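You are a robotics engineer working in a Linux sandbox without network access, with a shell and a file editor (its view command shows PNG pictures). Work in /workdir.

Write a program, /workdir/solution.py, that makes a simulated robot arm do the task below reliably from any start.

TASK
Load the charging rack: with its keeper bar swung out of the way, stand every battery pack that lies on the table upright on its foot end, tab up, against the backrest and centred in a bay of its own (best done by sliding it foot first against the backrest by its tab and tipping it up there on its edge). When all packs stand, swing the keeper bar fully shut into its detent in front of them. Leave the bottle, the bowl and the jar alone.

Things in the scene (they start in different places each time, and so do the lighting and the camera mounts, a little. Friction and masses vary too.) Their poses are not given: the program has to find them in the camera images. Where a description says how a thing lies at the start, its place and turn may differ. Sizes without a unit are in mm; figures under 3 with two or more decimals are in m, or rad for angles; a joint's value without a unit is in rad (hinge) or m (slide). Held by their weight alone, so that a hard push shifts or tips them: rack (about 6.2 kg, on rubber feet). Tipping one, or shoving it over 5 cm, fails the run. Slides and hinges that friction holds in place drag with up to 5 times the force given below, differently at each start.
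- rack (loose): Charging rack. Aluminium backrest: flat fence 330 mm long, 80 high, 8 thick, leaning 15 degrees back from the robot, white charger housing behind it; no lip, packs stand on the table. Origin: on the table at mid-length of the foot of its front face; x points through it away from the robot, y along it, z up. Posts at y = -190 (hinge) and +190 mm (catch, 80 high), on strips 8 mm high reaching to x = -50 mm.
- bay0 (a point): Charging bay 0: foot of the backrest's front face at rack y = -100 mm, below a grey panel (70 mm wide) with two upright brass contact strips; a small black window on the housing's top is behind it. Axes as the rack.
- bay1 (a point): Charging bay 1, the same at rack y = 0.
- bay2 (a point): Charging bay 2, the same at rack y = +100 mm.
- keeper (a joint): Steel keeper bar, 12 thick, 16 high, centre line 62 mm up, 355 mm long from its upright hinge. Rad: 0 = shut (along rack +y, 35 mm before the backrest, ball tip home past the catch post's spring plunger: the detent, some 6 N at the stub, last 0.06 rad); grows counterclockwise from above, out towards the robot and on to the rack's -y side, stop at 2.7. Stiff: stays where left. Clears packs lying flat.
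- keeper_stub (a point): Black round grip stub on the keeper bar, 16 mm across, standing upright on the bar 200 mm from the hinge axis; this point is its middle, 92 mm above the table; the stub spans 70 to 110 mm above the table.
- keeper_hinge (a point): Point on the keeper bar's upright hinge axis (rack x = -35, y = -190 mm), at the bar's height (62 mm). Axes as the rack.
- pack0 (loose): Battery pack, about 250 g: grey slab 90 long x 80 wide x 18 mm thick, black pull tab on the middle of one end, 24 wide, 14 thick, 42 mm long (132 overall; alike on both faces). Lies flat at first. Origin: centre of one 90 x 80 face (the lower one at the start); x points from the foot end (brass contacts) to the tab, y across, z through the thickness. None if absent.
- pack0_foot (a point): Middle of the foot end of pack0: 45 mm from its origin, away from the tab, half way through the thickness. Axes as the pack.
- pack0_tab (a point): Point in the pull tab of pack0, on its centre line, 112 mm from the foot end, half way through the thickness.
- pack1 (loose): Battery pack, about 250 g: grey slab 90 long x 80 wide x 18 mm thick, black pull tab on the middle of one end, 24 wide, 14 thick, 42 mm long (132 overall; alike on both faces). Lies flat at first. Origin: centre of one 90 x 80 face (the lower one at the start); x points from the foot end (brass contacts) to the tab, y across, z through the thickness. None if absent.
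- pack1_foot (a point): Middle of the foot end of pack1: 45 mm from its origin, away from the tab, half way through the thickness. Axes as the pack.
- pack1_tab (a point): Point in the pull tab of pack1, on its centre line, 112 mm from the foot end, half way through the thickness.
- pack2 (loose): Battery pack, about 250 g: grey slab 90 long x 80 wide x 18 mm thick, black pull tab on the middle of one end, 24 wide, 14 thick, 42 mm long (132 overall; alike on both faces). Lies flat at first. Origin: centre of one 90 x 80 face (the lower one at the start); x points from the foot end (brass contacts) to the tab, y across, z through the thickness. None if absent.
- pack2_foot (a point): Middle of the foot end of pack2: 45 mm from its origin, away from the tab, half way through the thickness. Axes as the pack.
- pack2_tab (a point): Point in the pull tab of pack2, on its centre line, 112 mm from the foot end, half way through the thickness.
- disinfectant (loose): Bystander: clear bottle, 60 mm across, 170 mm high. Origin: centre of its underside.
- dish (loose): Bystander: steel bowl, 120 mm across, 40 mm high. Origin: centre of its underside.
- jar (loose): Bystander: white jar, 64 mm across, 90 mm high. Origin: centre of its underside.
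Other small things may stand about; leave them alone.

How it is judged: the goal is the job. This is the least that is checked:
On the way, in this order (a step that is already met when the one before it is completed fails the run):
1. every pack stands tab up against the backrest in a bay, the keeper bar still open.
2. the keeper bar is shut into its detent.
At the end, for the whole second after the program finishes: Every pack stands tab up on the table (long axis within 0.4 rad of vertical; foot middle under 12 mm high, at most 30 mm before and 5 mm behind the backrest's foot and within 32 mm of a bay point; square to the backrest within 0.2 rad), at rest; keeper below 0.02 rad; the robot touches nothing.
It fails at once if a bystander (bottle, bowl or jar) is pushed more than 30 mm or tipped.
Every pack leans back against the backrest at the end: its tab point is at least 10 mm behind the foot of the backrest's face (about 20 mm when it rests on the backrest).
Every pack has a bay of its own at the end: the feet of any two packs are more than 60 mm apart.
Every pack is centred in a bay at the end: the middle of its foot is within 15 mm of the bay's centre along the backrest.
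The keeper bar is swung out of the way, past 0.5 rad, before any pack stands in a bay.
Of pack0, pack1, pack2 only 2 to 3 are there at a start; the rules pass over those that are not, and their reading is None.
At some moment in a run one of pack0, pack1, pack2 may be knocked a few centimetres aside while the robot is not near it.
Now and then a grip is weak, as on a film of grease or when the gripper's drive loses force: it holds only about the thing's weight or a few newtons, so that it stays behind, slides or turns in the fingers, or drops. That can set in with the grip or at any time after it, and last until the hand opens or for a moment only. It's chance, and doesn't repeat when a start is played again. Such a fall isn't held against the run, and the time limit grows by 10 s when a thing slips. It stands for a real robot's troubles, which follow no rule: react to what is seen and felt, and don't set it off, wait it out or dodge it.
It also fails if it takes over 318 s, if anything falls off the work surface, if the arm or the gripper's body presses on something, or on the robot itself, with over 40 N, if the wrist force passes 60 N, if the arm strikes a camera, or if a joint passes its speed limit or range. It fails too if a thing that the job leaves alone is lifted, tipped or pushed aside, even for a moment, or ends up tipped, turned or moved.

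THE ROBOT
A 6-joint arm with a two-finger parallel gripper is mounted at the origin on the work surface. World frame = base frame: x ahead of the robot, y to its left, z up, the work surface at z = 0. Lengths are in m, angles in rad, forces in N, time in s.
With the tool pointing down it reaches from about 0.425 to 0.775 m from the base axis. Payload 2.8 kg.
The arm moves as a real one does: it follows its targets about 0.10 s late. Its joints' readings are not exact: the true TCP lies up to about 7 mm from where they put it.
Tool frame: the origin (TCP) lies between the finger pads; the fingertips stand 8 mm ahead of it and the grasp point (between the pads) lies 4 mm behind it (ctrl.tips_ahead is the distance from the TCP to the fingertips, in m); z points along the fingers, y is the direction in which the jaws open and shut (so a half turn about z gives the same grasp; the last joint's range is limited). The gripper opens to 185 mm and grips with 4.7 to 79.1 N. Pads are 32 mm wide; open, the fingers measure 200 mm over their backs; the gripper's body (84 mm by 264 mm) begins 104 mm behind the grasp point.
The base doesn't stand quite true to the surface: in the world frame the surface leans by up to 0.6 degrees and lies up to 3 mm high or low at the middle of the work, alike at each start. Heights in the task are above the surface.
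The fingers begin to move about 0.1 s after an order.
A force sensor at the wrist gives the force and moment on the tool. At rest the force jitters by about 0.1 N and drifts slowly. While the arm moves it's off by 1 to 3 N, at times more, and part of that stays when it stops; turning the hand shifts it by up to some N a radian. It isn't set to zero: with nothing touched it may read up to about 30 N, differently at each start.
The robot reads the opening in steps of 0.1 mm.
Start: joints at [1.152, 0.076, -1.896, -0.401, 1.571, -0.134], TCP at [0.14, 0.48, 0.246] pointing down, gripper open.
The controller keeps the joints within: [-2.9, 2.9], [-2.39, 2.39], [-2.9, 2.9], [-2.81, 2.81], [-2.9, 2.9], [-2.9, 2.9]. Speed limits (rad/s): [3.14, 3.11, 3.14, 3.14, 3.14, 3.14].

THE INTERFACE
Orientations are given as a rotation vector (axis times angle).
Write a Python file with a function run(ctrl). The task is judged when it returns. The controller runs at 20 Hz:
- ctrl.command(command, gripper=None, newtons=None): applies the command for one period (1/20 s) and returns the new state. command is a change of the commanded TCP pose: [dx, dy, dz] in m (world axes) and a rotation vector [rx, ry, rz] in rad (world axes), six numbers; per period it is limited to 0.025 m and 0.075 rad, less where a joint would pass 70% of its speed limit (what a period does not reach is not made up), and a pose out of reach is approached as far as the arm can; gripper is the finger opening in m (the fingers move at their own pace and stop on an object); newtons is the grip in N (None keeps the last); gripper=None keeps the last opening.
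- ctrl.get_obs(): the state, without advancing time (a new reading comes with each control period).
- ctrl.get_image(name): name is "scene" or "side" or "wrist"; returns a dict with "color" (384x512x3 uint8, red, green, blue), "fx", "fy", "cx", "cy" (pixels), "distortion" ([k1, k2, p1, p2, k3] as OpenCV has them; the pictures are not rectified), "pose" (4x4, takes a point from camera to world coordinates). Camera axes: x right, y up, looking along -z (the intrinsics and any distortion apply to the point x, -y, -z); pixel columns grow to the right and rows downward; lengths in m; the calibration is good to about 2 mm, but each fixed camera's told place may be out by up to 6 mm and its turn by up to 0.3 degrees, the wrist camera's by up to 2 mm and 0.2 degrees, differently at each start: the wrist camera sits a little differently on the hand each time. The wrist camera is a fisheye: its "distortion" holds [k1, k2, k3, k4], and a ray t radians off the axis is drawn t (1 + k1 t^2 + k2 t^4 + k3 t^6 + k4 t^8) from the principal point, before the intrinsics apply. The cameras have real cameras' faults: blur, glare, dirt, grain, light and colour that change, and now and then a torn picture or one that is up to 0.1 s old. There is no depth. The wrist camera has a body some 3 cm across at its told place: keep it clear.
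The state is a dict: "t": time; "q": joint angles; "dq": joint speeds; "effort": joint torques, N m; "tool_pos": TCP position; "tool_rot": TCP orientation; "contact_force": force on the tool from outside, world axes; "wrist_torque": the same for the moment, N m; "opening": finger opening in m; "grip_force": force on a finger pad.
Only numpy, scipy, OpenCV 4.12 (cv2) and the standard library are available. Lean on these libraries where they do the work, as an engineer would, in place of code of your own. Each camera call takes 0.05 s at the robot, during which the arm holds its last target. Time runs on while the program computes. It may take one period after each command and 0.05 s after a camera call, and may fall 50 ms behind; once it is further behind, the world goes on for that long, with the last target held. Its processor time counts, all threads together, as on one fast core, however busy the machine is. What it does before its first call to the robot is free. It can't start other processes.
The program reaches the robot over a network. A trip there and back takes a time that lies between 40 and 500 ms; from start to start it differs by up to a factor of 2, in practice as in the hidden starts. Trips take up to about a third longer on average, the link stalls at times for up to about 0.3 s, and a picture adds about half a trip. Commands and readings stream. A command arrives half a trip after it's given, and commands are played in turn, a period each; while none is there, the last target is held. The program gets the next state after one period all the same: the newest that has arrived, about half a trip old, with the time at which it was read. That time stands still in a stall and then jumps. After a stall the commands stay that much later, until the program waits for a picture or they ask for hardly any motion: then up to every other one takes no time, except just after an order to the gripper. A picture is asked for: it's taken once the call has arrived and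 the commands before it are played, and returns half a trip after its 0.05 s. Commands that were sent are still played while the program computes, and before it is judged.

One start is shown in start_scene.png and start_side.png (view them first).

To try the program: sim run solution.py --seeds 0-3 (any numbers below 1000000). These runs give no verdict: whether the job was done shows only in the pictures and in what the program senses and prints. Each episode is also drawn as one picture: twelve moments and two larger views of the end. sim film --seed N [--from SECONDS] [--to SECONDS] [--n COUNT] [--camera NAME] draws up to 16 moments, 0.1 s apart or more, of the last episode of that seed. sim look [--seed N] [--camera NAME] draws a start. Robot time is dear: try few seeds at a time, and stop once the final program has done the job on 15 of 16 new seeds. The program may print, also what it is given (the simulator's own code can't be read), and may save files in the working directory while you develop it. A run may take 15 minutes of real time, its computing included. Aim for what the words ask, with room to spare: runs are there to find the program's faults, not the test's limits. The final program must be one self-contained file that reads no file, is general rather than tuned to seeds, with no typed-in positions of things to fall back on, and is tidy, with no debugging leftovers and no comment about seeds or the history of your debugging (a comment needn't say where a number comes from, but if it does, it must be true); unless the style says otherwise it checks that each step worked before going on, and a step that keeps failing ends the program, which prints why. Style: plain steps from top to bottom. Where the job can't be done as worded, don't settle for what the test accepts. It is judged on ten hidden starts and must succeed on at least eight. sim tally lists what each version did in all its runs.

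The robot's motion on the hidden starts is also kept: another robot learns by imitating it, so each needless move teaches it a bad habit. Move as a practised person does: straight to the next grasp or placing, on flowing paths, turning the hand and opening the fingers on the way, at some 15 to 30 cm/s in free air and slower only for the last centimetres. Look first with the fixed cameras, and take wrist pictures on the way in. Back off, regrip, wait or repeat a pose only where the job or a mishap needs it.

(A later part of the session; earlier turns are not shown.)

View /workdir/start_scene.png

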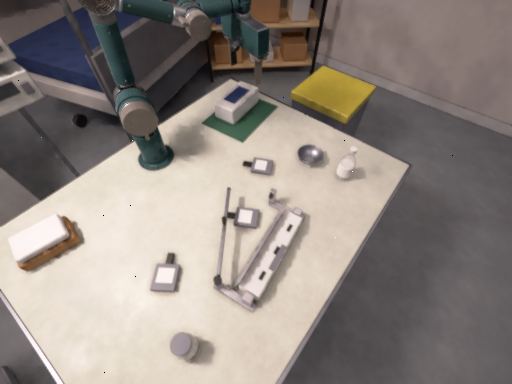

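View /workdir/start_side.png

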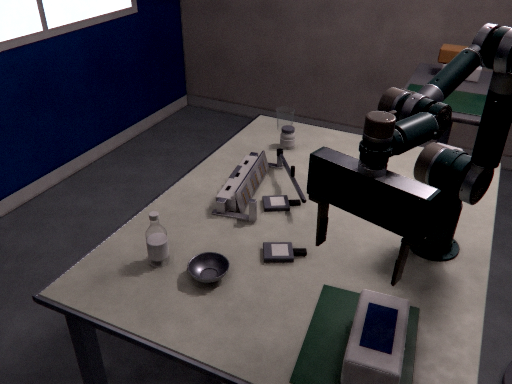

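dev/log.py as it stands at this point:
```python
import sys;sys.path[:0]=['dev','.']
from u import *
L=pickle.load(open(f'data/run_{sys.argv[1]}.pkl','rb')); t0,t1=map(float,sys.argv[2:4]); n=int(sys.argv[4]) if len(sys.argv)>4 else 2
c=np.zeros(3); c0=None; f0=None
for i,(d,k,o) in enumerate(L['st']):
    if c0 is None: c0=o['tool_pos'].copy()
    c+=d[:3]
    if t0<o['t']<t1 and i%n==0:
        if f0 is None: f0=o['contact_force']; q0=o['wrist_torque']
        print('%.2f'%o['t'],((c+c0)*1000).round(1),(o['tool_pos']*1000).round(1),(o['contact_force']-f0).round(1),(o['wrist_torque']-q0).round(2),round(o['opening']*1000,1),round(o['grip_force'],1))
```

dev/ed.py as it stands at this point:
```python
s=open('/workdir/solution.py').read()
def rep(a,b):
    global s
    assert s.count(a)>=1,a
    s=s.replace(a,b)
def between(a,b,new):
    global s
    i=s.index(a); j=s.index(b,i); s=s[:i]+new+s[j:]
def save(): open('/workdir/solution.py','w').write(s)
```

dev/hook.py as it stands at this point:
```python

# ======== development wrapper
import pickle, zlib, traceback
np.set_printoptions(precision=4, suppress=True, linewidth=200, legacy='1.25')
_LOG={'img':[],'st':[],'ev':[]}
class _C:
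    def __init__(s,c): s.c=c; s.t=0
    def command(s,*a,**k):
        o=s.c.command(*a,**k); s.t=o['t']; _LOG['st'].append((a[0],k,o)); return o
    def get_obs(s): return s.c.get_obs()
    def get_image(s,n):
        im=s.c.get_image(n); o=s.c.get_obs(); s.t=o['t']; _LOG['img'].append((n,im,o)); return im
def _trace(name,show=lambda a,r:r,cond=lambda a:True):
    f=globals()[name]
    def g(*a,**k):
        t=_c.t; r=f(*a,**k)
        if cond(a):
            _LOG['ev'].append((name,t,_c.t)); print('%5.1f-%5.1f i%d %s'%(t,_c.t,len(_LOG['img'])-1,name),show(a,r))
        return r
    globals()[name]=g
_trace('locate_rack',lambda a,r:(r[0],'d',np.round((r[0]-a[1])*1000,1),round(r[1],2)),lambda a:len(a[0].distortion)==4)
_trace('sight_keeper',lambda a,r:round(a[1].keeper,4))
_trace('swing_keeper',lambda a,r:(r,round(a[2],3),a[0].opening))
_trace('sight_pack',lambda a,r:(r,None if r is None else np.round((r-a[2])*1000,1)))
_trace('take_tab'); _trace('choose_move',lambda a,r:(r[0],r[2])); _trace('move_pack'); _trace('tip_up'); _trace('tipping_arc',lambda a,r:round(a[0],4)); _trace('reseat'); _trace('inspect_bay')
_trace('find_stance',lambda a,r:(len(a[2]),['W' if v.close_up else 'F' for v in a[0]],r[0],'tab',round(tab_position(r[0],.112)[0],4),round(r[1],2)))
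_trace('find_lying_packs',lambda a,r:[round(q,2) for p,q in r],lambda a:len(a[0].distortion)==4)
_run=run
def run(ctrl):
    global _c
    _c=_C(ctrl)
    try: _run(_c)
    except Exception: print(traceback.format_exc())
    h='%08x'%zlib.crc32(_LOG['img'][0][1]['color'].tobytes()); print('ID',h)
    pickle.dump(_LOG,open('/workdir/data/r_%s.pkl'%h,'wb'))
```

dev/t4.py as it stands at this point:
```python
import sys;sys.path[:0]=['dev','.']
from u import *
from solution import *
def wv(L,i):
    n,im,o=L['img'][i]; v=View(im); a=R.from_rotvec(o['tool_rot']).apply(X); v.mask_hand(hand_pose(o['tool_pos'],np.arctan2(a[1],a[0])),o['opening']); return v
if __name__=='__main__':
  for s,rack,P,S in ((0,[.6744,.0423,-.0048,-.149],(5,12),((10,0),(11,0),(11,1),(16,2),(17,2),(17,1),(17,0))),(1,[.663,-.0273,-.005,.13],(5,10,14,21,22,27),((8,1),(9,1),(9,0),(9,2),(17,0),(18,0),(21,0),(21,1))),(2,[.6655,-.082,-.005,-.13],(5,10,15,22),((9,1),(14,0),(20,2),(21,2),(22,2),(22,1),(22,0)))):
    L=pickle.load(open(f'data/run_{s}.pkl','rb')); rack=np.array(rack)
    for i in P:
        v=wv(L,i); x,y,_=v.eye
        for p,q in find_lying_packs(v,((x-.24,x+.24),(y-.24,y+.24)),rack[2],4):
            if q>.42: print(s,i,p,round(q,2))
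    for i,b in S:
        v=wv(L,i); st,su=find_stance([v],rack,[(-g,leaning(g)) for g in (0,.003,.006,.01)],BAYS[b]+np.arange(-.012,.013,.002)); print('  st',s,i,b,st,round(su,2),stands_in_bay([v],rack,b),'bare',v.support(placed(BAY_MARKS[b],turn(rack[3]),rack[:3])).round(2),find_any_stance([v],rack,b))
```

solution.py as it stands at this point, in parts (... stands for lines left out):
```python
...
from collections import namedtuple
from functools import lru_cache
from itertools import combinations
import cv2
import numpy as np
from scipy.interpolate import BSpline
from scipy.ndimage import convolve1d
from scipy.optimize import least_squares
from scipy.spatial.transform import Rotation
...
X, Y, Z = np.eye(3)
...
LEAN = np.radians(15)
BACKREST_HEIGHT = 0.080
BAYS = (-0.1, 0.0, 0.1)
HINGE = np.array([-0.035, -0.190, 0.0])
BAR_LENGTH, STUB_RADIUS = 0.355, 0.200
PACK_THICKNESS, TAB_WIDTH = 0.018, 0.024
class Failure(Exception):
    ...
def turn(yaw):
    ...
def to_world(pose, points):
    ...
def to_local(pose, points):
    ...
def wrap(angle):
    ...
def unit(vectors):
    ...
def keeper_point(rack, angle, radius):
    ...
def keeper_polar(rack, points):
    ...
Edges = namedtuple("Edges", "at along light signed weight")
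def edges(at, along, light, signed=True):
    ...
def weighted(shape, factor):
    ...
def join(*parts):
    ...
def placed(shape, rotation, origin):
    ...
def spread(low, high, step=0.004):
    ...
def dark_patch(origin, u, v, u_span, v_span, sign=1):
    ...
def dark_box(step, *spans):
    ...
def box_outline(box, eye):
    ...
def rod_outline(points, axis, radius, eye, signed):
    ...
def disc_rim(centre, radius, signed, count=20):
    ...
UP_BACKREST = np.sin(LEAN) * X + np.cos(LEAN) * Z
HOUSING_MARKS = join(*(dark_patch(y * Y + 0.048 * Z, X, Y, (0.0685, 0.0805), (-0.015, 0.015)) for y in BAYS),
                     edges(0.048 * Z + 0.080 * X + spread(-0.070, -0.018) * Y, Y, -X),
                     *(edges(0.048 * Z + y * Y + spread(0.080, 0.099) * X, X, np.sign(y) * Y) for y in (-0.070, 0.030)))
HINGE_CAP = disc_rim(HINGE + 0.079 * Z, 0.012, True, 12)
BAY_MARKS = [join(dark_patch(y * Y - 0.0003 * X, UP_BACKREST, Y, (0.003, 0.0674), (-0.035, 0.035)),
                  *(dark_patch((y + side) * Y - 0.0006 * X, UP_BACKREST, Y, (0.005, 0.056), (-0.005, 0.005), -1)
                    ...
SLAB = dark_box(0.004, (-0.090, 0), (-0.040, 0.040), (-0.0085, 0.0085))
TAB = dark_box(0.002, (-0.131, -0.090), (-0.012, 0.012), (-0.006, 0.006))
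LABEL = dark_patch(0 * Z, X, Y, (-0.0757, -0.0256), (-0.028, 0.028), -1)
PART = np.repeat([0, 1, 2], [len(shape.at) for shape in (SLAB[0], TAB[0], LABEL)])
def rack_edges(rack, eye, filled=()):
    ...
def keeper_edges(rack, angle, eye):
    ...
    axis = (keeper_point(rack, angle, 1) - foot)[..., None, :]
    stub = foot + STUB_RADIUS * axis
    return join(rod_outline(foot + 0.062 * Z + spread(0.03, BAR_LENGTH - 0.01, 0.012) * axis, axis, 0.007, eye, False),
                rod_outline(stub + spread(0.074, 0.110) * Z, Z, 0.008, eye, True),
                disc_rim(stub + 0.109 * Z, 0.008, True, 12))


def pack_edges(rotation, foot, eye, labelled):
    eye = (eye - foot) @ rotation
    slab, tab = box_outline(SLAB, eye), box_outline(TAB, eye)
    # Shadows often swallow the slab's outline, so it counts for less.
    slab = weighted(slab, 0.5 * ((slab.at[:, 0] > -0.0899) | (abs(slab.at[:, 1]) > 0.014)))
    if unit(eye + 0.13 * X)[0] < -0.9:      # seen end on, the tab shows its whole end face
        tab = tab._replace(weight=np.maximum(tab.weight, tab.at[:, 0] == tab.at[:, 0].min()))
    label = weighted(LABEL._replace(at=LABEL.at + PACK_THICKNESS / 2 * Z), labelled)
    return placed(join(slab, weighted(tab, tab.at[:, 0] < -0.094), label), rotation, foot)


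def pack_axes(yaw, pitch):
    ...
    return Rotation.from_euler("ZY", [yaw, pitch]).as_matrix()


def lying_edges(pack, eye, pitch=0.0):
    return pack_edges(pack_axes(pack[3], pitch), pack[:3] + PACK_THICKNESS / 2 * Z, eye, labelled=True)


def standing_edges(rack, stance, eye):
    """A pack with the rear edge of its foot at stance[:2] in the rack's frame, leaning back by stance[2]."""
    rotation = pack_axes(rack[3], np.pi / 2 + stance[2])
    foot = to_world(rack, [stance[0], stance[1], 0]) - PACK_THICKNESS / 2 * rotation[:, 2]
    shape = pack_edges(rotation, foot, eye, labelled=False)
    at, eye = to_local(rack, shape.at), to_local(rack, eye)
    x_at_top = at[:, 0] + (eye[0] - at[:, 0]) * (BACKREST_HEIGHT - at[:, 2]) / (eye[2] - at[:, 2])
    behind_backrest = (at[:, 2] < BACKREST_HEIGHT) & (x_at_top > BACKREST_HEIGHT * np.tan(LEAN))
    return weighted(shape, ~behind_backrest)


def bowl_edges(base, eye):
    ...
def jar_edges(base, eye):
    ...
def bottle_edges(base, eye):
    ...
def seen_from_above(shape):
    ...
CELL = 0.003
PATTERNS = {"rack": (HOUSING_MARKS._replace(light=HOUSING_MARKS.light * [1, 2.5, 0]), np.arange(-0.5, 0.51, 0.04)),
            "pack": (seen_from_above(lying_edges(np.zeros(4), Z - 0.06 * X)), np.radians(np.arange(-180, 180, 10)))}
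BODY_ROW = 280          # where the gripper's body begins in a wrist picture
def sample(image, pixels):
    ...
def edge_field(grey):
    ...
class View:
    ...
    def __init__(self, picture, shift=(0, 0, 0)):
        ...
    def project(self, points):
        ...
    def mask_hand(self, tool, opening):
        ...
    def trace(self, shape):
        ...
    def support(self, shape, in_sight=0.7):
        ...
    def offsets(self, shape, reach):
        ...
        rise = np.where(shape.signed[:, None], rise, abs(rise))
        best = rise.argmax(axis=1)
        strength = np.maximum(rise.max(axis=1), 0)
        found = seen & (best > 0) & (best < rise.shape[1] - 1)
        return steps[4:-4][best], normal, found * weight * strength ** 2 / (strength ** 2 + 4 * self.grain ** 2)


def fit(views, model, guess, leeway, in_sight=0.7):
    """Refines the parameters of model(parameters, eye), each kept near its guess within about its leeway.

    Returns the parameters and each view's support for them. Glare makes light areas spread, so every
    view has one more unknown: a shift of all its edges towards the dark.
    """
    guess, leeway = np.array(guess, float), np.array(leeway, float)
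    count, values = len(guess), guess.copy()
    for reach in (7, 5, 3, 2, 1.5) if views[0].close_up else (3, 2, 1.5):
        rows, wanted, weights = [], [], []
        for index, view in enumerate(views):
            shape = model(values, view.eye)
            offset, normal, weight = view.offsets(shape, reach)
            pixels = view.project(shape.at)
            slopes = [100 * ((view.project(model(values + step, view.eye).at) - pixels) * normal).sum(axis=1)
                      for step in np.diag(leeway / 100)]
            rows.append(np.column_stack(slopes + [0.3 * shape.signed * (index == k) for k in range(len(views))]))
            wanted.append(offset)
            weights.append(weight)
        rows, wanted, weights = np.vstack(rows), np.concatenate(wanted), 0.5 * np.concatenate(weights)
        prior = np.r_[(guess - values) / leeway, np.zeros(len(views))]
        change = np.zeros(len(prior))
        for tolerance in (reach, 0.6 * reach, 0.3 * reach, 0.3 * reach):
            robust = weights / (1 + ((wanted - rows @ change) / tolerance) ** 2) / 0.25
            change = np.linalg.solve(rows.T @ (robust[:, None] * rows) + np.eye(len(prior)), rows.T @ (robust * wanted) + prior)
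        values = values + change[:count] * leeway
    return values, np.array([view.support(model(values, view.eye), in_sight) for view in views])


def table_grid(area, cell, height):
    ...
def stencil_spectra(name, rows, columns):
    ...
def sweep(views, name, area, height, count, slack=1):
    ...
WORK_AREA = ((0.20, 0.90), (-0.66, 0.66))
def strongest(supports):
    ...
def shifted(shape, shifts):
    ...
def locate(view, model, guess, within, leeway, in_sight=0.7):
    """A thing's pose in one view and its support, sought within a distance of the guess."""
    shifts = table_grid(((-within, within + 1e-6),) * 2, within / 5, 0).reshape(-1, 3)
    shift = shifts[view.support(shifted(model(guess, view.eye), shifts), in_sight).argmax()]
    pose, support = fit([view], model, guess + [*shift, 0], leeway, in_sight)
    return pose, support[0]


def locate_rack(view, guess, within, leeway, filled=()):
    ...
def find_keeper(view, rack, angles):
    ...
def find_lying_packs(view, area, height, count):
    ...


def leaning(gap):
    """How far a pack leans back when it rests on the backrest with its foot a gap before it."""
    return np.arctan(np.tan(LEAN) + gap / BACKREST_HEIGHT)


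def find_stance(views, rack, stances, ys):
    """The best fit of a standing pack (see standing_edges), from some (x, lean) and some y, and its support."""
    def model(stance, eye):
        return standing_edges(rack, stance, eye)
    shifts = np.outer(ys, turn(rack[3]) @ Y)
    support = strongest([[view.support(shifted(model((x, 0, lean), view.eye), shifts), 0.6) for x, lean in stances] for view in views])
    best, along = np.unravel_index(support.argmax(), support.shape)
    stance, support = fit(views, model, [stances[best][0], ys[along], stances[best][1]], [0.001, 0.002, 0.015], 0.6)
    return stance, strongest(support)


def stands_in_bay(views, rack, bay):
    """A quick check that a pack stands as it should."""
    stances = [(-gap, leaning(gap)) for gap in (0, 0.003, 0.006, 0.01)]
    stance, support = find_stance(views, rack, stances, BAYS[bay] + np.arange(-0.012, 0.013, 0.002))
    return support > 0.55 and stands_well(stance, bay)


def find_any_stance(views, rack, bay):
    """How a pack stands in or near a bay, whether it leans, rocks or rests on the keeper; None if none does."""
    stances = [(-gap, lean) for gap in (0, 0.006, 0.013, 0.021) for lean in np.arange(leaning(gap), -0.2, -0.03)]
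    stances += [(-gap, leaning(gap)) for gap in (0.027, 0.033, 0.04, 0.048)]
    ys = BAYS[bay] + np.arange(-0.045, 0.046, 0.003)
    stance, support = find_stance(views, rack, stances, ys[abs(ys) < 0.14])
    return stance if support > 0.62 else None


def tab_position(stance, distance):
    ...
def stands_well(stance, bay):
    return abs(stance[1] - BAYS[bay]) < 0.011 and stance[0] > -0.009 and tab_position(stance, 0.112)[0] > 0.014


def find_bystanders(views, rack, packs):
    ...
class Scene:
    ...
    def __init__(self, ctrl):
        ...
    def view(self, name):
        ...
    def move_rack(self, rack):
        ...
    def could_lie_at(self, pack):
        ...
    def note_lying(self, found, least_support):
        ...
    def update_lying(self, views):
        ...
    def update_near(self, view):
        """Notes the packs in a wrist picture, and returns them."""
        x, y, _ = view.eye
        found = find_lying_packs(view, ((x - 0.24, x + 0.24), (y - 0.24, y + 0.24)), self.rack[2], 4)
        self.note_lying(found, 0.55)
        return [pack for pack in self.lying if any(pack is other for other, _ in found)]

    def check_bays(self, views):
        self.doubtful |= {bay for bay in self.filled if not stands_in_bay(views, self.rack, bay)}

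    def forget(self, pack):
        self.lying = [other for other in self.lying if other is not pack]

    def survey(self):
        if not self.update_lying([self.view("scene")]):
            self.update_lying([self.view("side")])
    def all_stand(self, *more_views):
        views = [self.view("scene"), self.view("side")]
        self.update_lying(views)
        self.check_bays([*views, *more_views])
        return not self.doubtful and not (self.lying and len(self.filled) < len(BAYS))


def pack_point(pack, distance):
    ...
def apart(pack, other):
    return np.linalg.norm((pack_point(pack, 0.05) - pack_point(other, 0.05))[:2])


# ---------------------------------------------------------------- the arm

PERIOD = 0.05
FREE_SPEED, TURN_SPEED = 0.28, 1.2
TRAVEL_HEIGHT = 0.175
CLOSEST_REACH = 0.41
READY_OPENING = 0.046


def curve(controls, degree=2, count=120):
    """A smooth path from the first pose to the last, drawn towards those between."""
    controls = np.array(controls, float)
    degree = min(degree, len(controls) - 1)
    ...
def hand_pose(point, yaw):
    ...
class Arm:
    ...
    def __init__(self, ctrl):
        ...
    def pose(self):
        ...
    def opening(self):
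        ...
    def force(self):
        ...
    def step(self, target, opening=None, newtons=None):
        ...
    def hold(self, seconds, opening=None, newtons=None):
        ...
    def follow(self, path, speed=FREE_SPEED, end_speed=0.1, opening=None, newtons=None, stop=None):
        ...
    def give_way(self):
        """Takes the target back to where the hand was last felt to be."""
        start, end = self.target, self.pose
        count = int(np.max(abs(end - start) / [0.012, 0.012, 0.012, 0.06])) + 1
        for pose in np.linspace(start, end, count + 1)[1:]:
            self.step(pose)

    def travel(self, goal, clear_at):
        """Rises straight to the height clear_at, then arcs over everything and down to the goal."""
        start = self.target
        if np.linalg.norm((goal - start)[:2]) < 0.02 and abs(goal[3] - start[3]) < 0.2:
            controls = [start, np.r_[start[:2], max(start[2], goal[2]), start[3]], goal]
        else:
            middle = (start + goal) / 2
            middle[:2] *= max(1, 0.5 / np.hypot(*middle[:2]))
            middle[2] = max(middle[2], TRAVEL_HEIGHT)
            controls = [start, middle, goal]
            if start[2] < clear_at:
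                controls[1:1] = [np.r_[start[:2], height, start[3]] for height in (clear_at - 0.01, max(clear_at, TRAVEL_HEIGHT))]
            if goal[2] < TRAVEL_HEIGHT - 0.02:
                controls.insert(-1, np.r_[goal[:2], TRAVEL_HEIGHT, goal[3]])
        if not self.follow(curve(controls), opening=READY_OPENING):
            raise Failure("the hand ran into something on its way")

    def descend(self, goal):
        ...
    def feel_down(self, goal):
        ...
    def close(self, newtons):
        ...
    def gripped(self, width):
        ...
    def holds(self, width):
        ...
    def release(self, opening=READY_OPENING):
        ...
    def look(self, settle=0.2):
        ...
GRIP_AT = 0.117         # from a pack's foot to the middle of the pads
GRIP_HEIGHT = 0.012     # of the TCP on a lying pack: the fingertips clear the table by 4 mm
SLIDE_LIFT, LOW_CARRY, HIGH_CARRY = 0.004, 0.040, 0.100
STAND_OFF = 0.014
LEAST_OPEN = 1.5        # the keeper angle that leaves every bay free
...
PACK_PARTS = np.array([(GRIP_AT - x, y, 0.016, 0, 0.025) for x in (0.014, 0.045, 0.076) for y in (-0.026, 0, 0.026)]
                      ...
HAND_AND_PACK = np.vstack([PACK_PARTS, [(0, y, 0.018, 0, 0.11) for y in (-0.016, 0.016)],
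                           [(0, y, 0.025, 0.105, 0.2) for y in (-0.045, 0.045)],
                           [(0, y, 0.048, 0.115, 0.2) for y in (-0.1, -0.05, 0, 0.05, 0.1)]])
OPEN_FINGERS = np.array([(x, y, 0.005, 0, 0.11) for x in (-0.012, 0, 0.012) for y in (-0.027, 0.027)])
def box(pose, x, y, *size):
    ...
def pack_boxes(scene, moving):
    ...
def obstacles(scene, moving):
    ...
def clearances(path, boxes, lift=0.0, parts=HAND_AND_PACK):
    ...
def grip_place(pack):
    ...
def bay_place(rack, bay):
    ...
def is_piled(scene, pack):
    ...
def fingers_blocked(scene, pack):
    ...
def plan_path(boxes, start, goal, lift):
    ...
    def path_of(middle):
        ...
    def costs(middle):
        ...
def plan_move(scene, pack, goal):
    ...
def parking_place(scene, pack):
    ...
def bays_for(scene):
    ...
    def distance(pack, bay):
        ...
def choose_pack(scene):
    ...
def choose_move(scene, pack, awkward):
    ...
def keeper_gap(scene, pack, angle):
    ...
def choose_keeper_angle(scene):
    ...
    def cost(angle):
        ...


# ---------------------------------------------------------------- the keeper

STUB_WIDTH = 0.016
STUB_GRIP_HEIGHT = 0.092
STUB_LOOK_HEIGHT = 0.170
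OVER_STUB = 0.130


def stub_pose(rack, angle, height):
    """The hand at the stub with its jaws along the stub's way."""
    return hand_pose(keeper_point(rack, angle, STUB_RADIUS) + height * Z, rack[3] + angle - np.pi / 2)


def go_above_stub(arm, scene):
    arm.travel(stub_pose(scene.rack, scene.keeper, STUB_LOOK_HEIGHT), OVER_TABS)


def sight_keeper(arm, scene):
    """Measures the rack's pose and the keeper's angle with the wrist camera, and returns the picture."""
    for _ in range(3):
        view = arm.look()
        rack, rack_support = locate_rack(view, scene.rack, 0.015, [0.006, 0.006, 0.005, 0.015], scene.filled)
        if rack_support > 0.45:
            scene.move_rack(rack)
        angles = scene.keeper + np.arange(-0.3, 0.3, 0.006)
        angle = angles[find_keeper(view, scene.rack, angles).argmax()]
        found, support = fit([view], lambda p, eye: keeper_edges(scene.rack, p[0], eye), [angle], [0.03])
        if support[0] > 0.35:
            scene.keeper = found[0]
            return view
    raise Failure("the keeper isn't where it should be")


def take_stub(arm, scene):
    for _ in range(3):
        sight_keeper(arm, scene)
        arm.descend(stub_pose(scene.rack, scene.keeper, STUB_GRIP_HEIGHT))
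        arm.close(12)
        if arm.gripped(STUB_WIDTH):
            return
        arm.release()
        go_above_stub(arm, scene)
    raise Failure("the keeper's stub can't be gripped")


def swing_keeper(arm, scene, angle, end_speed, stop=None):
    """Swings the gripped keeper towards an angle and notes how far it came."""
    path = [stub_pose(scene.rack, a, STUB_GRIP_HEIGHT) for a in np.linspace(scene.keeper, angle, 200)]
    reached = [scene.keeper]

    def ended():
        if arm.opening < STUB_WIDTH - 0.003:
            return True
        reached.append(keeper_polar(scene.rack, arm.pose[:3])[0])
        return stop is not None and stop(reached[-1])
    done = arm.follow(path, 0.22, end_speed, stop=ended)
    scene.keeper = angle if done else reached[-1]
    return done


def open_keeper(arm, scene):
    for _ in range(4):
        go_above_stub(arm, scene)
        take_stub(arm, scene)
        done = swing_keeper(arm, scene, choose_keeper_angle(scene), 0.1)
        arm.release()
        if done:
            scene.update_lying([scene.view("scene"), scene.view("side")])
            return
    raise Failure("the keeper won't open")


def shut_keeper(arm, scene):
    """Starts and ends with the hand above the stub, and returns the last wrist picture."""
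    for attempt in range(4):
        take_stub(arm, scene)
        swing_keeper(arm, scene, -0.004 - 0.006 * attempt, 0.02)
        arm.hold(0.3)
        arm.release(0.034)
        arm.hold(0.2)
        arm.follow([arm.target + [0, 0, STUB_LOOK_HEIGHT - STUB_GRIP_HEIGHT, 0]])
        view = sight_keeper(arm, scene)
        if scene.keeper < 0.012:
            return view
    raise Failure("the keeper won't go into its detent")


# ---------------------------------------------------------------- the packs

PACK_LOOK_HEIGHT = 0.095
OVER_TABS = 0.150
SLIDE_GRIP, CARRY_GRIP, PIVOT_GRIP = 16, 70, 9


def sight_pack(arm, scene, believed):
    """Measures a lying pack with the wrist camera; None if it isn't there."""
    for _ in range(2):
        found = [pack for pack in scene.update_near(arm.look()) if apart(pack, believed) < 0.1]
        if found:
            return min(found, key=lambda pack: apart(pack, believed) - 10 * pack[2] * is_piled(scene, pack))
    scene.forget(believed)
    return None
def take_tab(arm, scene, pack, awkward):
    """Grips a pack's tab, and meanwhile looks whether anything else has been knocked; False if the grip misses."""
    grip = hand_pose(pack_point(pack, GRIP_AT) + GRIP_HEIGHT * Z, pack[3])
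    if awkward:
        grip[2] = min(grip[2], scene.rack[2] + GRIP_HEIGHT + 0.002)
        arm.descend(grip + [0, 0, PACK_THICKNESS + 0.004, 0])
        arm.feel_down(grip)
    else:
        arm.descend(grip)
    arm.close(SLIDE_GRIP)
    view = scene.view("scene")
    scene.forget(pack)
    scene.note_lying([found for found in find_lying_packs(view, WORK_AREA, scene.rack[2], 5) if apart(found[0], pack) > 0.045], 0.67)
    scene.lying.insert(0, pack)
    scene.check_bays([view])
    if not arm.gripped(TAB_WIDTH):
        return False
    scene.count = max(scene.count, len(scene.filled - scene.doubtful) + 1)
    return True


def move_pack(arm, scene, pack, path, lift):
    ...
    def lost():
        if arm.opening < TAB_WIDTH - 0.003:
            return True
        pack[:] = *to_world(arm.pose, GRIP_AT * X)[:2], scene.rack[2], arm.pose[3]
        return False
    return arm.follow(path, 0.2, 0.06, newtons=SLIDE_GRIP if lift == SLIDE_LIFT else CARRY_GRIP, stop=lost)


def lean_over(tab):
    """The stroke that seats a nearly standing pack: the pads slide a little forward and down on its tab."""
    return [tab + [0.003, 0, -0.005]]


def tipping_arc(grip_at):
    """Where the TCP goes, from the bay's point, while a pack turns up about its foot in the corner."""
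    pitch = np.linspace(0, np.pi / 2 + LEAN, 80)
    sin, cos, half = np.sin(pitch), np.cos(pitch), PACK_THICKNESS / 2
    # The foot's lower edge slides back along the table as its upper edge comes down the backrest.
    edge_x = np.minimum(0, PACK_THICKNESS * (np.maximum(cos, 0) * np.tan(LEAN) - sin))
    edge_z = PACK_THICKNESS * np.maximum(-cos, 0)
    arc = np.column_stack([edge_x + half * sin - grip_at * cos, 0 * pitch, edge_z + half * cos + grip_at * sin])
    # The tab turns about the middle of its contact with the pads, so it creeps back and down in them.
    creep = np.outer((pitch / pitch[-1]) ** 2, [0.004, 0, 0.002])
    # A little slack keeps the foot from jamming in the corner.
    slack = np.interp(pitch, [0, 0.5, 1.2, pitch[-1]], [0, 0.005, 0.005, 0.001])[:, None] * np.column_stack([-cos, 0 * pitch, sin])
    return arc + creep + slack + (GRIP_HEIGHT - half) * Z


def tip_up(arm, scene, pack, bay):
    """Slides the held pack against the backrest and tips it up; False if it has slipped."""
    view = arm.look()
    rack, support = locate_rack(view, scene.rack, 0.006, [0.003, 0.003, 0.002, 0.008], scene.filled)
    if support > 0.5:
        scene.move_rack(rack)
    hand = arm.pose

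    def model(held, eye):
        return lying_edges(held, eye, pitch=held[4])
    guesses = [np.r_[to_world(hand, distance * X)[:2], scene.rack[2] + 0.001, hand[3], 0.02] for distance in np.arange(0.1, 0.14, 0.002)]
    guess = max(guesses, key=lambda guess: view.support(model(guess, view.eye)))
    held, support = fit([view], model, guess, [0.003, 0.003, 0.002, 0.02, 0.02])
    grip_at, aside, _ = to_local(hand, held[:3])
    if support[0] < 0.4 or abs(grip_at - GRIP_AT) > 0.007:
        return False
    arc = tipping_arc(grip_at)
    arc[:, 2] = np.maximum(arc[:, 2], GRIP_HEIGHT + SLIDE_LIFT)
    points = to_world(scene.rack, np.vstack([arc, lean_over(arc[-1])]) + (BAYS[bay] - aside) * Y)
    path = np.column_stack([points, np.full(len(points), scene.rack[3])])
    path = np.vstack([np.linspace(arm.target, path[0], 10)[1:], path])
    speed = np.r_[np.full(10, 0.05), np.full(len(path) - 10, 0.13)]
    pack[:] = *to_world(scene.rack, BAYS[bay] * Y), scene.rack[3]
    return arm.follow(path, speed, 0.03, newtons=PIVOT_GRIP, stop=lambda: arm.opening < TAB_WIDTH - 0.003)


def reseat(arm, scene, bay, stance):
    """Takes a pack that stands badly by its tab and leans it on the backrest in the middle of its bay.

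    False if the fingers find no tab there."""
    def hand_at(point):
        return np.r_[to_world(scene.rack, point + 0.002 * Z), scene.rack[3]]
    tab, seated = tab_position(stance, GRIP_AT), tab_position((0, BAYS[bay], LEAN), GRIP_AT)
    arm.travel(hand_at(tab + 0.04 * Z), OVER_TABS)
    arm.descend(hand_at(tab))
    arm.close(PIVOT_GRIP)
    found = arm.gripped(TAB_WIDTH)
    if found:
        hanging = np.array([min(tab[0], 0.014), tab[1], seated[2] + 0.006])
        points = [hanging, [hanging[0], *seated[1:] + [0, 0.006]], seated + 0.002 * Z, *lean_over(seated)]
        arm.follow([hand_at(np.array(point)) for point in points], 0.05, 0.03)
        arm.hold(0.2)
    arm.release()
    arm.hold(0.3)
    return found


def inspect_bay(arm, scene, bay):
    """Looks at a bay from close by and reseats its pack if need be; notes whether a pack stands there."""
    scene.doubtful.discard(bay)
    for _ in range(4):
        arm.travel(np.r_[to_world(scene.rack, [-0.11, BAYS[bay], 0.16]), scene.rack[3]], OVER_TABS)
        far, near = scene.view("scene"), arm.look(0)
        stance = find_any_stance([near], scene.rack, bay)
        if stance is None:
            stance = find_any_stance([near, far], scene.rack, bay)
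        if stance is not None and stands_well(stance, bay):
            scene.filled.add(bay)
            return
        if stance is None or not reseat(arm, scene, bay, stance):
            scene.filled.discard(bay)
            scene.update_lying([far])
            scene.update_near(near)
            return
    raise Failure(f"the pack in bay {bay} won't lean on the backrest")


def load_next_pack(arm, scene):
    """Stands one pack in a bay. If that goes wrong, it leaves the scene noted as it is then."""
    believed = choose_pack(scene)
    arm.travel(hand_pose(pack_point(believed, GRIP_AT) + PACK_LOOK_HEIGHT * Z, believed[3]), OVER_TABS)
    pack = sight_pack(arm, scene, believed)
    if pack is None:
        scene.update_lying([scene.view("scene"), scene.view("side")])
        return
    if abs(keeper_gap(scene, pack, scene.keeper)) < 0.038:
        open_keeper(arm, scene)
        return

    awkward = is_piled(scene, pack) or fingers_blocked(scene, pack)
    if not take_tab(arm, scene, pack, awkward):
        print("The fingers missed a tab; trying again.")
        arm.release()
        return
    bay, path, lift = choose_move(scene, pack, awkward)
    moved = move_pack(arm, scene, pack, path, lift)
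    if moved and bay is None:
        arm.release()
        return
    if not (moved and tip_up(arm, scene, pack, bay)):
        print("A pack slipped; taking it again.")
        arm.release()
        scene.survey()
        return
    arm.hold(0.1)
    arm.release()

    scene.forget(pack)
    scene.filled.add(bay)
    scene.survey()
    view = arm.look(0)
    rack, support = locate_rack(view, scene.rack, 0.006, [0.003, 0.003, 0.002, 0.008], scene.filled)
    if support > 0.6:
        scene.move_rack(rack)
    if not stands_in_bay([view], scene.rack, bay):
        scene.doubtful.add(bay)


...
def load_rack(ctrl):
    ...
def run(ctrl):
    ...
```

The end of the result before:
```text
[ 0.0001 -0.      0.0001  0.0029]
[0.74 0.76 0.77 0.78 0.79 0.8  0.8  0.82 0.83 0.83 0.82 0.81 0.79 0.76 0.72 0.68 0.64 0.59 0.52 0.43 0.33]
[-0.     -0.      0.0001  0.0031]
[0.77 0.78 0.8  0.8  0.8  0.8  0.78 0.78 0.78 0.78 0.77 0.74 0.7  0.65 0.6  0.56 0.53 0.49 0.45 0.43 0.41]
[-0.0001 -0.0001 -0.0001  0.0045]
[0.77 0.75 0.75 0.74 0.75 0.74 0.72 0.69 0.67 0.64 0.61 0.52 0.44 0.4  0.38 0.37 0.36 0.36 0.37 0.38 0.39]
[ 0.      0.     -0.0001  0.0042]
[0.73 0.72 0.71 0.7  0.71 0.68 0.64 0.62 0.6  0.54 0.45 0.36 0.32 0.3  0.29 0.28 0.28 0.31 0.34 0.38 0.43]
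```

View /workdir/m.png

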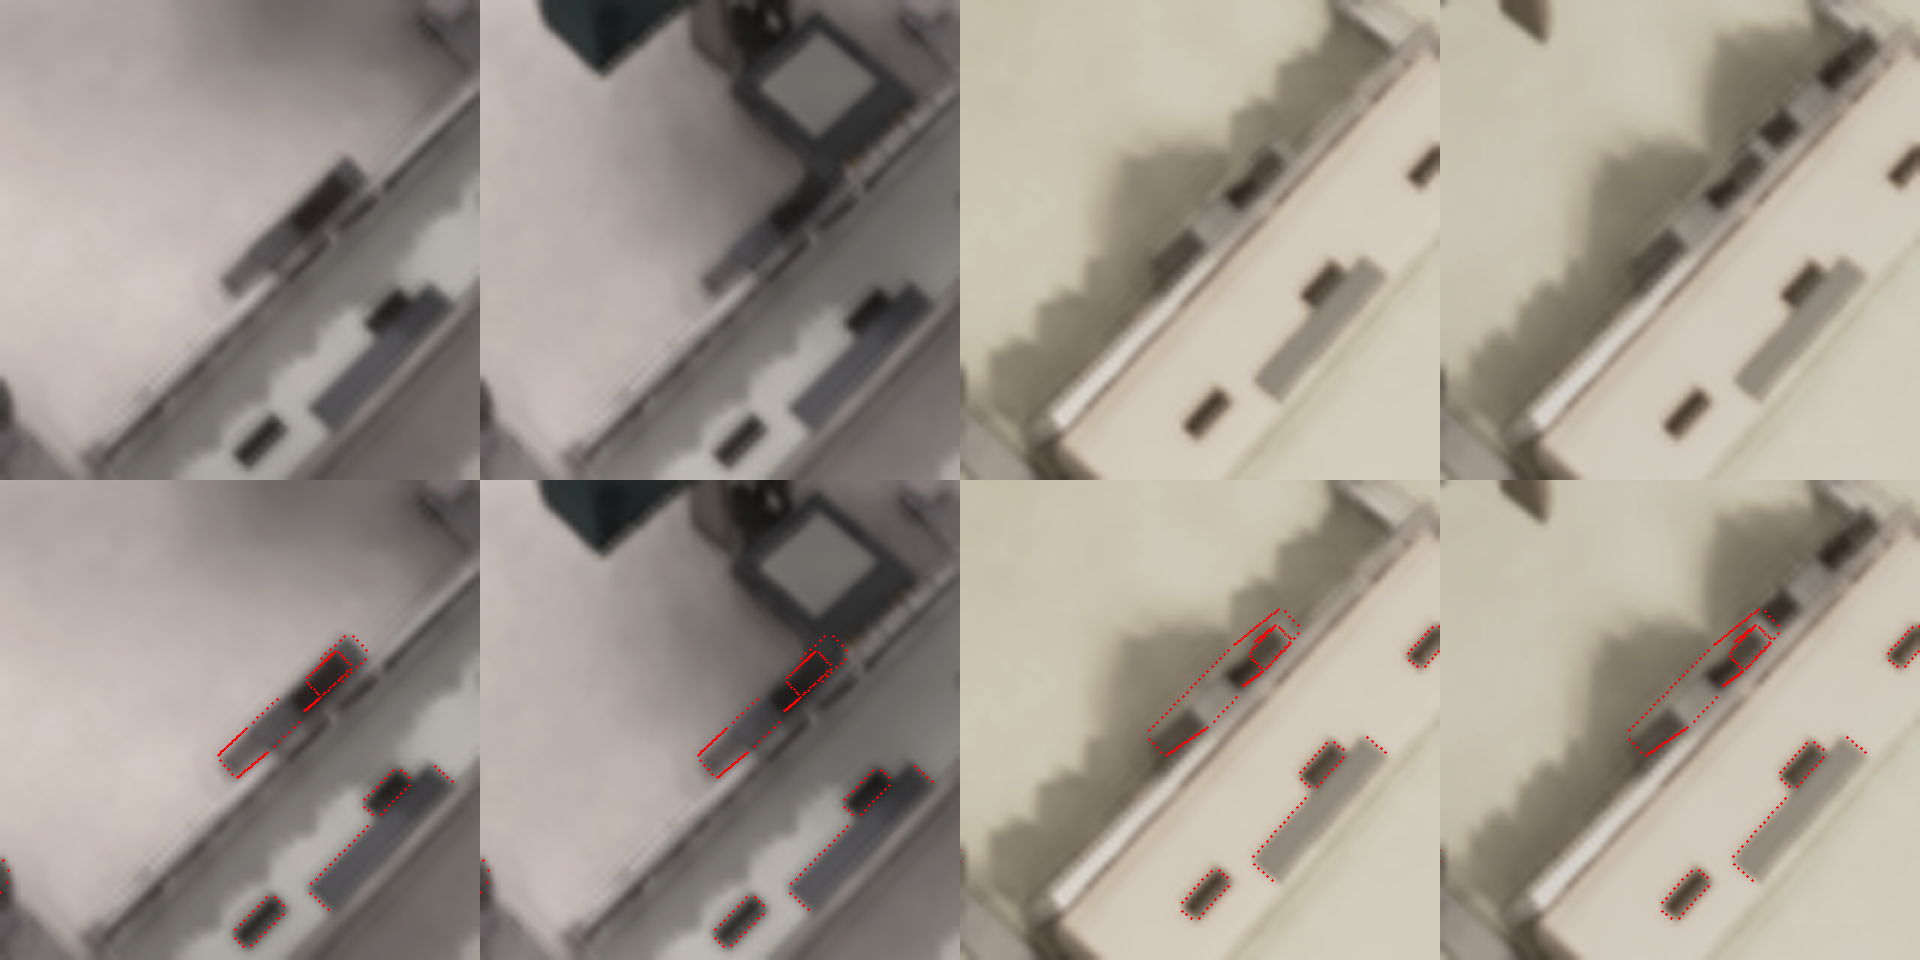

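```bash
cd /workdir; python3 dev/log.py 4 24.3 28.2 2; python3 - <<'E'
import sys,re; sys.path.insert(0,'dev')
from ed import rep,between,save
rep("[0] < -0.9:  ","[0] < -0.96: ")
rep("def standing_edges(rack, stance, eye):","def standing_edges(rack, stance, eye, labelled):")
rep("foot, eye, labelled=False)","foot, eye, labelled)")
rep("    label = weighted(LABEL._replace(at=LABEL.at + PACK_THICKNESS / 2 * Z), labelled)","    label = weighted(LABEL._replace(at=LABEL.at + np.sign(eye[2]) * PACK_THICKNESS / 2 * Z), labelled and abs(unit(eye)[2]) > 0.15)")
rep("def fit(views, model, guess, leeway, in_sight=0.7):","def fit(views, model, guess, leeway, in_sight=0.7, rough=False):")
rep("if views[0].close_up else (3, 2, 1.5)","if rough and views[0].close_up else (3, 2, 1.5)")
rep("leeway, in_sight)\n    return pose","leeway, in_sight, rough=True)\n    return pose")
between("def find_stance","def find_any_stance",'''def find_stance(views, rack, stances, ys):
    """The best fit of a standing pack (see standing_edges), from some (x, lean) and some y, and its support.

    A shadow before the foot looks like a wider gap, so narrow gaps are preferred."""
    shifts, found = np.outer(ys, turn(rack[3]) @ Y), []
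    for labelled in (False, True):
        def model(stance, eye):
            return standing_edges(rack, stance, eye, labelled)
        support = strongest([[view.support(shifted(model((x, 0, lean), view.eye), shifts), 0.6) for x, lean in stances] for view in views])
        best, along = np.unravel_index((support + 4 * np.array(stances)[:, :1]).argmax(), support.shape)
        stance, support = fit(views, model, [stances[best][0], ys[along], stances[best][1]], [0.001, 0.002, 0.015], 0.6)
        found.append((stance, strongest(support)))
    return max(found, key=lambda item: item[1] + 4 * item[0][0])


def find_leaning(views, rack, bay):
    """A quick search for a pack that leans on the backrest near the middle of a bay; None if there is none."""
    stances = [(-gap, leaning(gap)) for gap in (0, 0.003, 0.006, 0.01, 0.014)]
    stance, support = find_stance(views, rack, stances, BAYS[bay] + np.arange(-0.016, 0.017, 0.002))
    return stance if support > 0.55 else None


''')
rep("    return abs(stance[1] - BAYS[bay]) < 0.011 and stance[0] > -0.009 and tab_position(stance, 0.112)[0] > 0.014","    return (stance is not None and abs(stance[1] - BAYS[bay]) < 0.011 and stance[0] > -0.009\n            and tab_position(stance, 0.112)[0] > 0.014)")
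between("    def check_bays","    def forget","")
rep("        self.check_bays([*views, *more_views])\n","        self.doubtful |= {bay for bay in self.filled if not stands_well(find_leaning([*views, *more_views], self.rack, bay), bay)}\n")
rep("    scene.check_bays([view])\n","    scene.doubtful |= {bay for bay in scene.filled if find_leaning([view], scene.rack, bay) is None}\n")
rep("    if not stands_in_bay([view], scene.rack, bay):","    if not stands_well(find_leaning([view], scene.rack, bay), bay):")
rep("""        stance = find_any_stance([near], scene.rack, bay)
        if stance is None:
            stance = find_any_stance([near, far], scene.rack, bay)
        if stance is not None and stands_well(stance, bay):""","""        stance = find_any_stance([near], scene.rack, bay)
        if stance is None:
            stance = find_any_stance([near, far], scene.rack, bay)
        if stands_well(stance, bay):""")
between("def sight_keeper","def take_stub",'''def sight_keeper(arm, scene):
    """Measures the keeper's angle with the wrist camera, and returns the picture.

    Until a pack has been set, when it is seen better, the rack's pose is taken from this picture too."""
    for _ in range(3):
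        view = arm.look()
        rack, rack_support = locate_rack(view, scene.rack, 0.015, [0.006, 0.006, 0.005, 0.015], scene.filled)
        if rack_support < (0.65 if scene.filled else 0.45):
            rack = scene.rack
        angles = scene.keeper + np.arange(-0.3, 0.3, 0.006)
        angle = angles[find_keeper(view, rack, angles).argmax()]
        found, support = fit([view], lambda p, eye: keeper_edges(rack, p[0], eye), [angle], [0.03])
        if support[0] > 0.35:
            scene.keeper = found[0]
            if not scene.filled:
                scene.move_rack(rack)
            view.eye = view.eye + scene.rack[:3] - rack[:3]
            return view
    raise Failure("the keeper isn't where it should be")


''')
between("def take_stub","# ---------------------------------------------------------------- the packs",'''def take_stub(arm, scene):
    """The grip is light: the pads drive the stub face on, and it may slide on them."""
    for _ in range(3):
        sight_keeper(arm, scene)
        arm.descend(stub_pose(scene.rack, scene.keeper, STUB_GRIP_HEIGHT))
        arm.close(6)
        if arm.gripped(STUB_WIDTH):
            return
        arm.release()
        go_above_stub(arm, scene)
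    raise Failure("the keeper's stub can't be gripped")


def swing_keeper(arm, scene, angles, speed, arrived=lambda: False):
    """Swings the gripped keeper through the angles, noting how far it has come; False if the stub gets away."""
    def stop():
        if arm.opening < STUB_WIDTH - 0.003:
            return True
        scene.keeper = keeper_polar(scene.rack, arm.pose[:3])[0]
        return arrived()
    if arm.follow([stub_pose(scene.rack, angle, STUB_GRIP_HEIGHT) for angle in angles], speed, stop=stop):
        scene.keeper = angles[-1]
        return True
    return False


def open_keeper(arm, scene):
    for _ in range(4):
        go_above_stub(arm, scene)
        take_stub(arm, scene)
        done = swing_keeper(arm, scene, np.linspace(scene.keeper, choose_keeper_angle(scene), 100), SWING_SPEED)
        arm.release()
        if done:
            scene.update_lying([scene.view("scene"), scene.view("side")])
            return
    raise Failure("the keeper won't open")


def shut_keeper(arm, scene):
    """Pushes the keeper through its detent until its stop is felt; returns a wrist picture of the shut rack."""
    for attempt in range(4):
        take_stub(arm, scene)
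        unloaded = arm.force

        def at_stop():
            if scene.keeper > 0.12:
                unloaded[:] += 0.3 * (arm.force - unloaded)
            push = (unloaded - arm.force) @ turn(scene.rack[3]) @ X
            return push > 24 or (push > 9 + 4 * attempt and scene.keeper < 0.012)
        angles = np.arange(scene.keeper, -0.06, -0.005)
        swing_keeper(arm, scene, angles, np.clip(0.01 + 0.7 * angles, 0.01, SWING_SPEED), at_stop)
        arm.give_way()
        arm.release(0.036)
        arm.hold(0.15)
        above = stub_pose(scene.rack, scene.keeper, 0.2)
        arm.follow(curve([arm.target, above - [0, 0, 0.03, 0], above + [*turn(scene.rack[3]) @ [-0.02, 0.06, 0], 0]]))
        view = sight_keeper(arm, scene)
        if scene.keeper < 0.012:
            return view
        go_above_stub(arm, scene)
    raise Failure("the keeper won't go into its detent")


''')
rep("OVER_STUB = 0.130\n","SWING_SPEED = 0.22\n")
rep("OVER_TABS = 0.150\n",""); rep("TRAVEL_HEIGHT = 0.175\n","TRAVEL_HEIGHT = 0.175\nOVER_TABS = 0.150       # from this height up the fingertips clear standing packs and the stub\n")
rep("def travel(self, goal, clear_at):","def travel(self, goal):"); rep(", OVER_TABS)",")"); rep("Rises straight to the height clear_at, then","Rises clear, then"); rep("clear_at","OVER_TABS"); rep("max(OVER_TABS, TRAVEL_HEIGHT)","TRAVEL_HEIGHT")
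rep("[0.004, 0, 0.002])","[0.002, 0, 0.002])")
rep("[0.003, 0.003, 0.002, 0.008], scene.filled)\n    if support > 0.5:","[0.003, 0.003, 0.002, 0.003], scene.filled)\n    if support > 0.5:")
between("def reseat","def inspect_bay",'''def reseat(arm, scene, bay, stance):
    """Takes a pack that stands badly by its tab, rights it, sets it in the middle of its bay and leans it back.

    False if the fingers find no tab there."""
    def hand_at(x, y, lean, rise):
        return np.r_[to_world(scene.rack, tab_position((x, y, lean), GRIP_AT) + (0.002 + rise) * Z), scene.rack[3]]
    x, y, lean = stance
    arm.travel(hand_at(x, y, lean, 0.04))
    arm.descend(hand_at(x, y, lean, 0))
    arm.close(6)
    found = arm.gripped(TAB_WIDTH)
    if found:
        path = [hand_at(x, y, angle, -0.002) for angle in np.linspace(lean, 0, 8)]
        path += [hand_at(x, y, 0, 0.003), hand_at(0, BAYS[bay], 0, 0.003), hand_at(0, BAYS[bay], 0.1, 0.003)]
        path += [hand_at(0, BAYS[bay], LEAN - 0.02, -0.004)]
        arm.follow(path, 0.04, 0.03)
        arm.hold(0.2)
    arm.release()
    arm.hold(0.3)
    return found


''')
between("def lean_over","def tipping_arc","")
rep("np.vstack([arc, lean_over(arc[-1])])","arc")
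rep("    return arc + creep + slack + (GRIP_HEIGHT - half) * Z","""    arc += creep + slack + (GRIP_HEIGHT - half) * Z
    # A last short stroke forward and down seats the foot.
    return np.vstack([arc, arc[-1] + [0.003, 0, -0.005]])""")
save()
s=open('dev/hook.py').read()
s=s.replace("(r,round(a[2],3),a[0].opening)","(r,round(a[1].keeper,3),a[0].opening)")
open('dev/hook.py','w').write(s)
s=open('dev/t4.py').read()
s=s[:s.index("if __name__")]+'''if __name__=='__main__':
  for s,rack,S in ((18,[.6634,.0659,-.0042,-.1343],((14,0),(16,0),(16,1),(26,0),(28,0),(30,0))),(27,[.6814,.002,-.0057,-.0585],((10,1),(18,1),(18,2),(18,0),(20,1))),(1,[.663,-.0273,-.005,.13],((8,1),(9,1),(18,0),(21,0),(21,1)))):
    L=pickle.load(open(f'data/run_{s}.pkl','rb')); rack=np.array(rack)
    for i,b in S:
        v=wv(L,i); print(s,i,b,find_leaning([v],rack,b),find_any_stance([v],rack,b))
'''
open('dev/t4.py','w').write(s)
E
OMP_NUM_THREADS=1 python3 dev/t4.py
```

```text
24.34 [477.6 200.4   1.9] [477.6 200.6   7.5] [0. 0. 0.] [0. 0. 0.] 46.0 0.0
24.45 [477.6 200.4   1.9] [477.7 200.7   4.4] [ 0.2  0.1 -0. ] [-0.02 -0.01 -0.01] 46.0 0.0
24.97 [477.6 200.4   1.9] [477.7 200.7   2.4] [0.3 0.1 0.3] [-0.03 -0.05 -0.02] 23.9 16.0
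25.09 [477.6 199.7   2.3] [477.7 200.7   2.4] [0.3 0.2 0.4] [-0.03 -0.03 -0.01] 23.9 16.0
25.18 [477.6 194.8   3.6] [477.7 200.7   2.4] [0.3 0.1 0.3] [-0.02 -0.03 -0.01] 23.9 16.0
25.28 [477.6 182.5   5.5] [477.7 200.7   2.4] [2.  1.  0.7] [ 0.15 -0.48  0.03] 23.9 16.0
25.38 [477.7 164.4   6.7] [477.4 200.5   2.4] [2.7 4.8 5.3] [ 1.02 -0.72  0.17] 23.9 16.0
25.48 [478.  144.5   7.3] [476.4 196.    2.5] [0.  4.7 0.5] [ 0.71 -0.26  0.22] 23.9 16.0
25.59 [479.8 124.9   7.7] [475.2 179.4   3.7] [ 0.8  1.2 -3.3] [0.01 0.18 0.  ] 23.9 16.0
25.69 [486.  107.3   8.3] [475.3 160.    4.8] [ 0.5  0.4 -2.4] [-0.01  0.17  0.03] 23.9 16.0
25.79 [497.   94.4   8.7] [475.8 139.8   5.2] [-0.   0.8 -3. ] [-0.02  0.2   0.01] 23.9 16.0
25.88 [509.6  86.9   9.1] [477.6 123.6   5.4] [-0.3  0.5 -2.9] [-0.05  0.28  0.02] 23.9 16.0
25.98 [520.   83.3   9.3] [483.3 105.2   5.8] [-0.8  0.8 -3. ] [-0.1   0.35  0.01] 23.9 16.0
26.08 [527.7  81.3   9.4] [495.3  93.2   8. ] [ 0.9  0.3 -2.6] [-0.1   0.17  0.02] 23.9 16.0
26.18 [533.6  80.    9.4] [509.1  86.5   9.8] [ 2.8  0.3 -2.6] [-0.11 -0.03  0.02] 23.9 16.0
26.26 [537.6  79.1   9.5] [515.7  84.3   9.8] [ 1.1  1.3 -2.9] [-0.01  0.17  0.04] 23.9 16.0
26.39 [539.3  78.8   9.5] [526.5  81.8   9.6] [ 1.   1.8 -3.1] [0.04 0.12 0.05] 23.9 16.0
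26.49 [539.6  78.7   9.5] [533.1  80.5   9.7] [ 1.   1.8 -2.9] [0.04 0.12 0.04] 23.9 16.0
26.58 [539.6  78.7   9.5] [537.   79.6   9.8] [ 1.9  1.6 -2.7] [0.03 0.11 0.03] 23.9 16.0
26.68 [539.6  78.7   9.5] [538.9  79.2   9.8] [ 1.4  1.9 -2.9] [0.04 0.12 0.03] 23.9 16.0
27.15 [539.8  78.7   9.5] [539.4  78.9   9.7] [ 0.8  2.2 -2.7] [0.04 0.18 0.03] 23.9 16.0
27.25 [541.4  78.5   9.3] [539.8  78.8  10. ] [ 1.5  1.9 -1.1] [0.05 0.02 0.04] 23.9 9.0
27.36 [544.7  78.2   8.8] [540.   78.8  10.1] [ 0.6  2.  -1. ] [0.03 0.18 0.04] 23.9 9.0
27.42 [549.1  77.7   9.3] [540.2  78.8  10.1] [ 0.2  2.1 -1.2] [0.02 0.2  0.03] 23.9 9.0
27.56 [552.7  77.3  13.5] [542.9  78.6   9.6] [-0.8  2.   0.4] [0.04 0.25 0.05] 23.9 9.0
27.63 [555.3  77.   22.7] [545.8  78.2   9.4] [-0.6  1.8 -0. ] [0.05 0.19 0.04] 23.9 9.0
27.75 [557.5  76.7  34.9] [550.1  77.6   9.9] [ 1.1  1.7 -1.1] [0.07 0.07 0.04] 23.9 9.0
27.85 [560.3  76.3  47.6] [551.4  77.2  12.3] [ 1.   1.8 -3.1] [0.09 0.13 0.07] 23.9 9.0
27.95 [564.3  75.7  59.8] [554.1  76.9  22.4] [ 1.3  1.9 -1.1] [ 0.05 -0.07  0.07] 23.9 9.0
28.04 [567.   75.3  65.6] [557.3  76.6  34.4] [1.  2.  0.1] [ 0.03 -0.07  0.04] 5.6 0.0
28.16 [567.   75.3  65.6] [560.9  76.1  49. ] [ 0.8  2.  -0. ] [ 0.02 -0.03  0.02] 0.5 0.0
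18 14 0 [-0.0096 -0.1037  0.3754] [-0.013  -0.094   0.3994]
18 16 0 [-0.0087 -0.1052  0.3528] [-0.0082 -0.1052  0.3465]
18 16 1 [-0.0033 -0.0025  0.2922] None
18 26 0 [-0.0093 -0.1052  0.3563] [-0.0123 -0.1051  0.3872]
18 28 0 [-0.0134 -0.1006  0.4007] [-0.0133 -0.1002  0.3988]
18 30 0 [-0.0158 -0.1005  0.4268] [-0.0152 -0.1015  0.4197]
27 10 1 [-0.0059 -0.0012  0.33  ] [-0.0059 -0.0011  0.3303]
27 18 1 [-0.0078 -0.0015  0.3362] [-0.0074 -0.0024  0.3292]
27 18 2 [-0.0038  0.0986  0.2971] [-0.0038  0.0986  0.2971]
27 18 0 None None
27 20 1 [-0.0163 -0.0017  0.4285] [-0.0202 -0.0018  0.4741]
1 8 1 [-0.0061 -0.0009  0.3279] [-0.0061 -0.0009  0.3279]
1 9 1 [-0.003  -0.0017  0.2877] [-0.0048 -0.0005  0.3074]
1 18 0 [-0.0033 -0.1011  0.2943] [-0.0036 -0.0998  0.2967]
1 21 0 None None
1 21 1 None None
```

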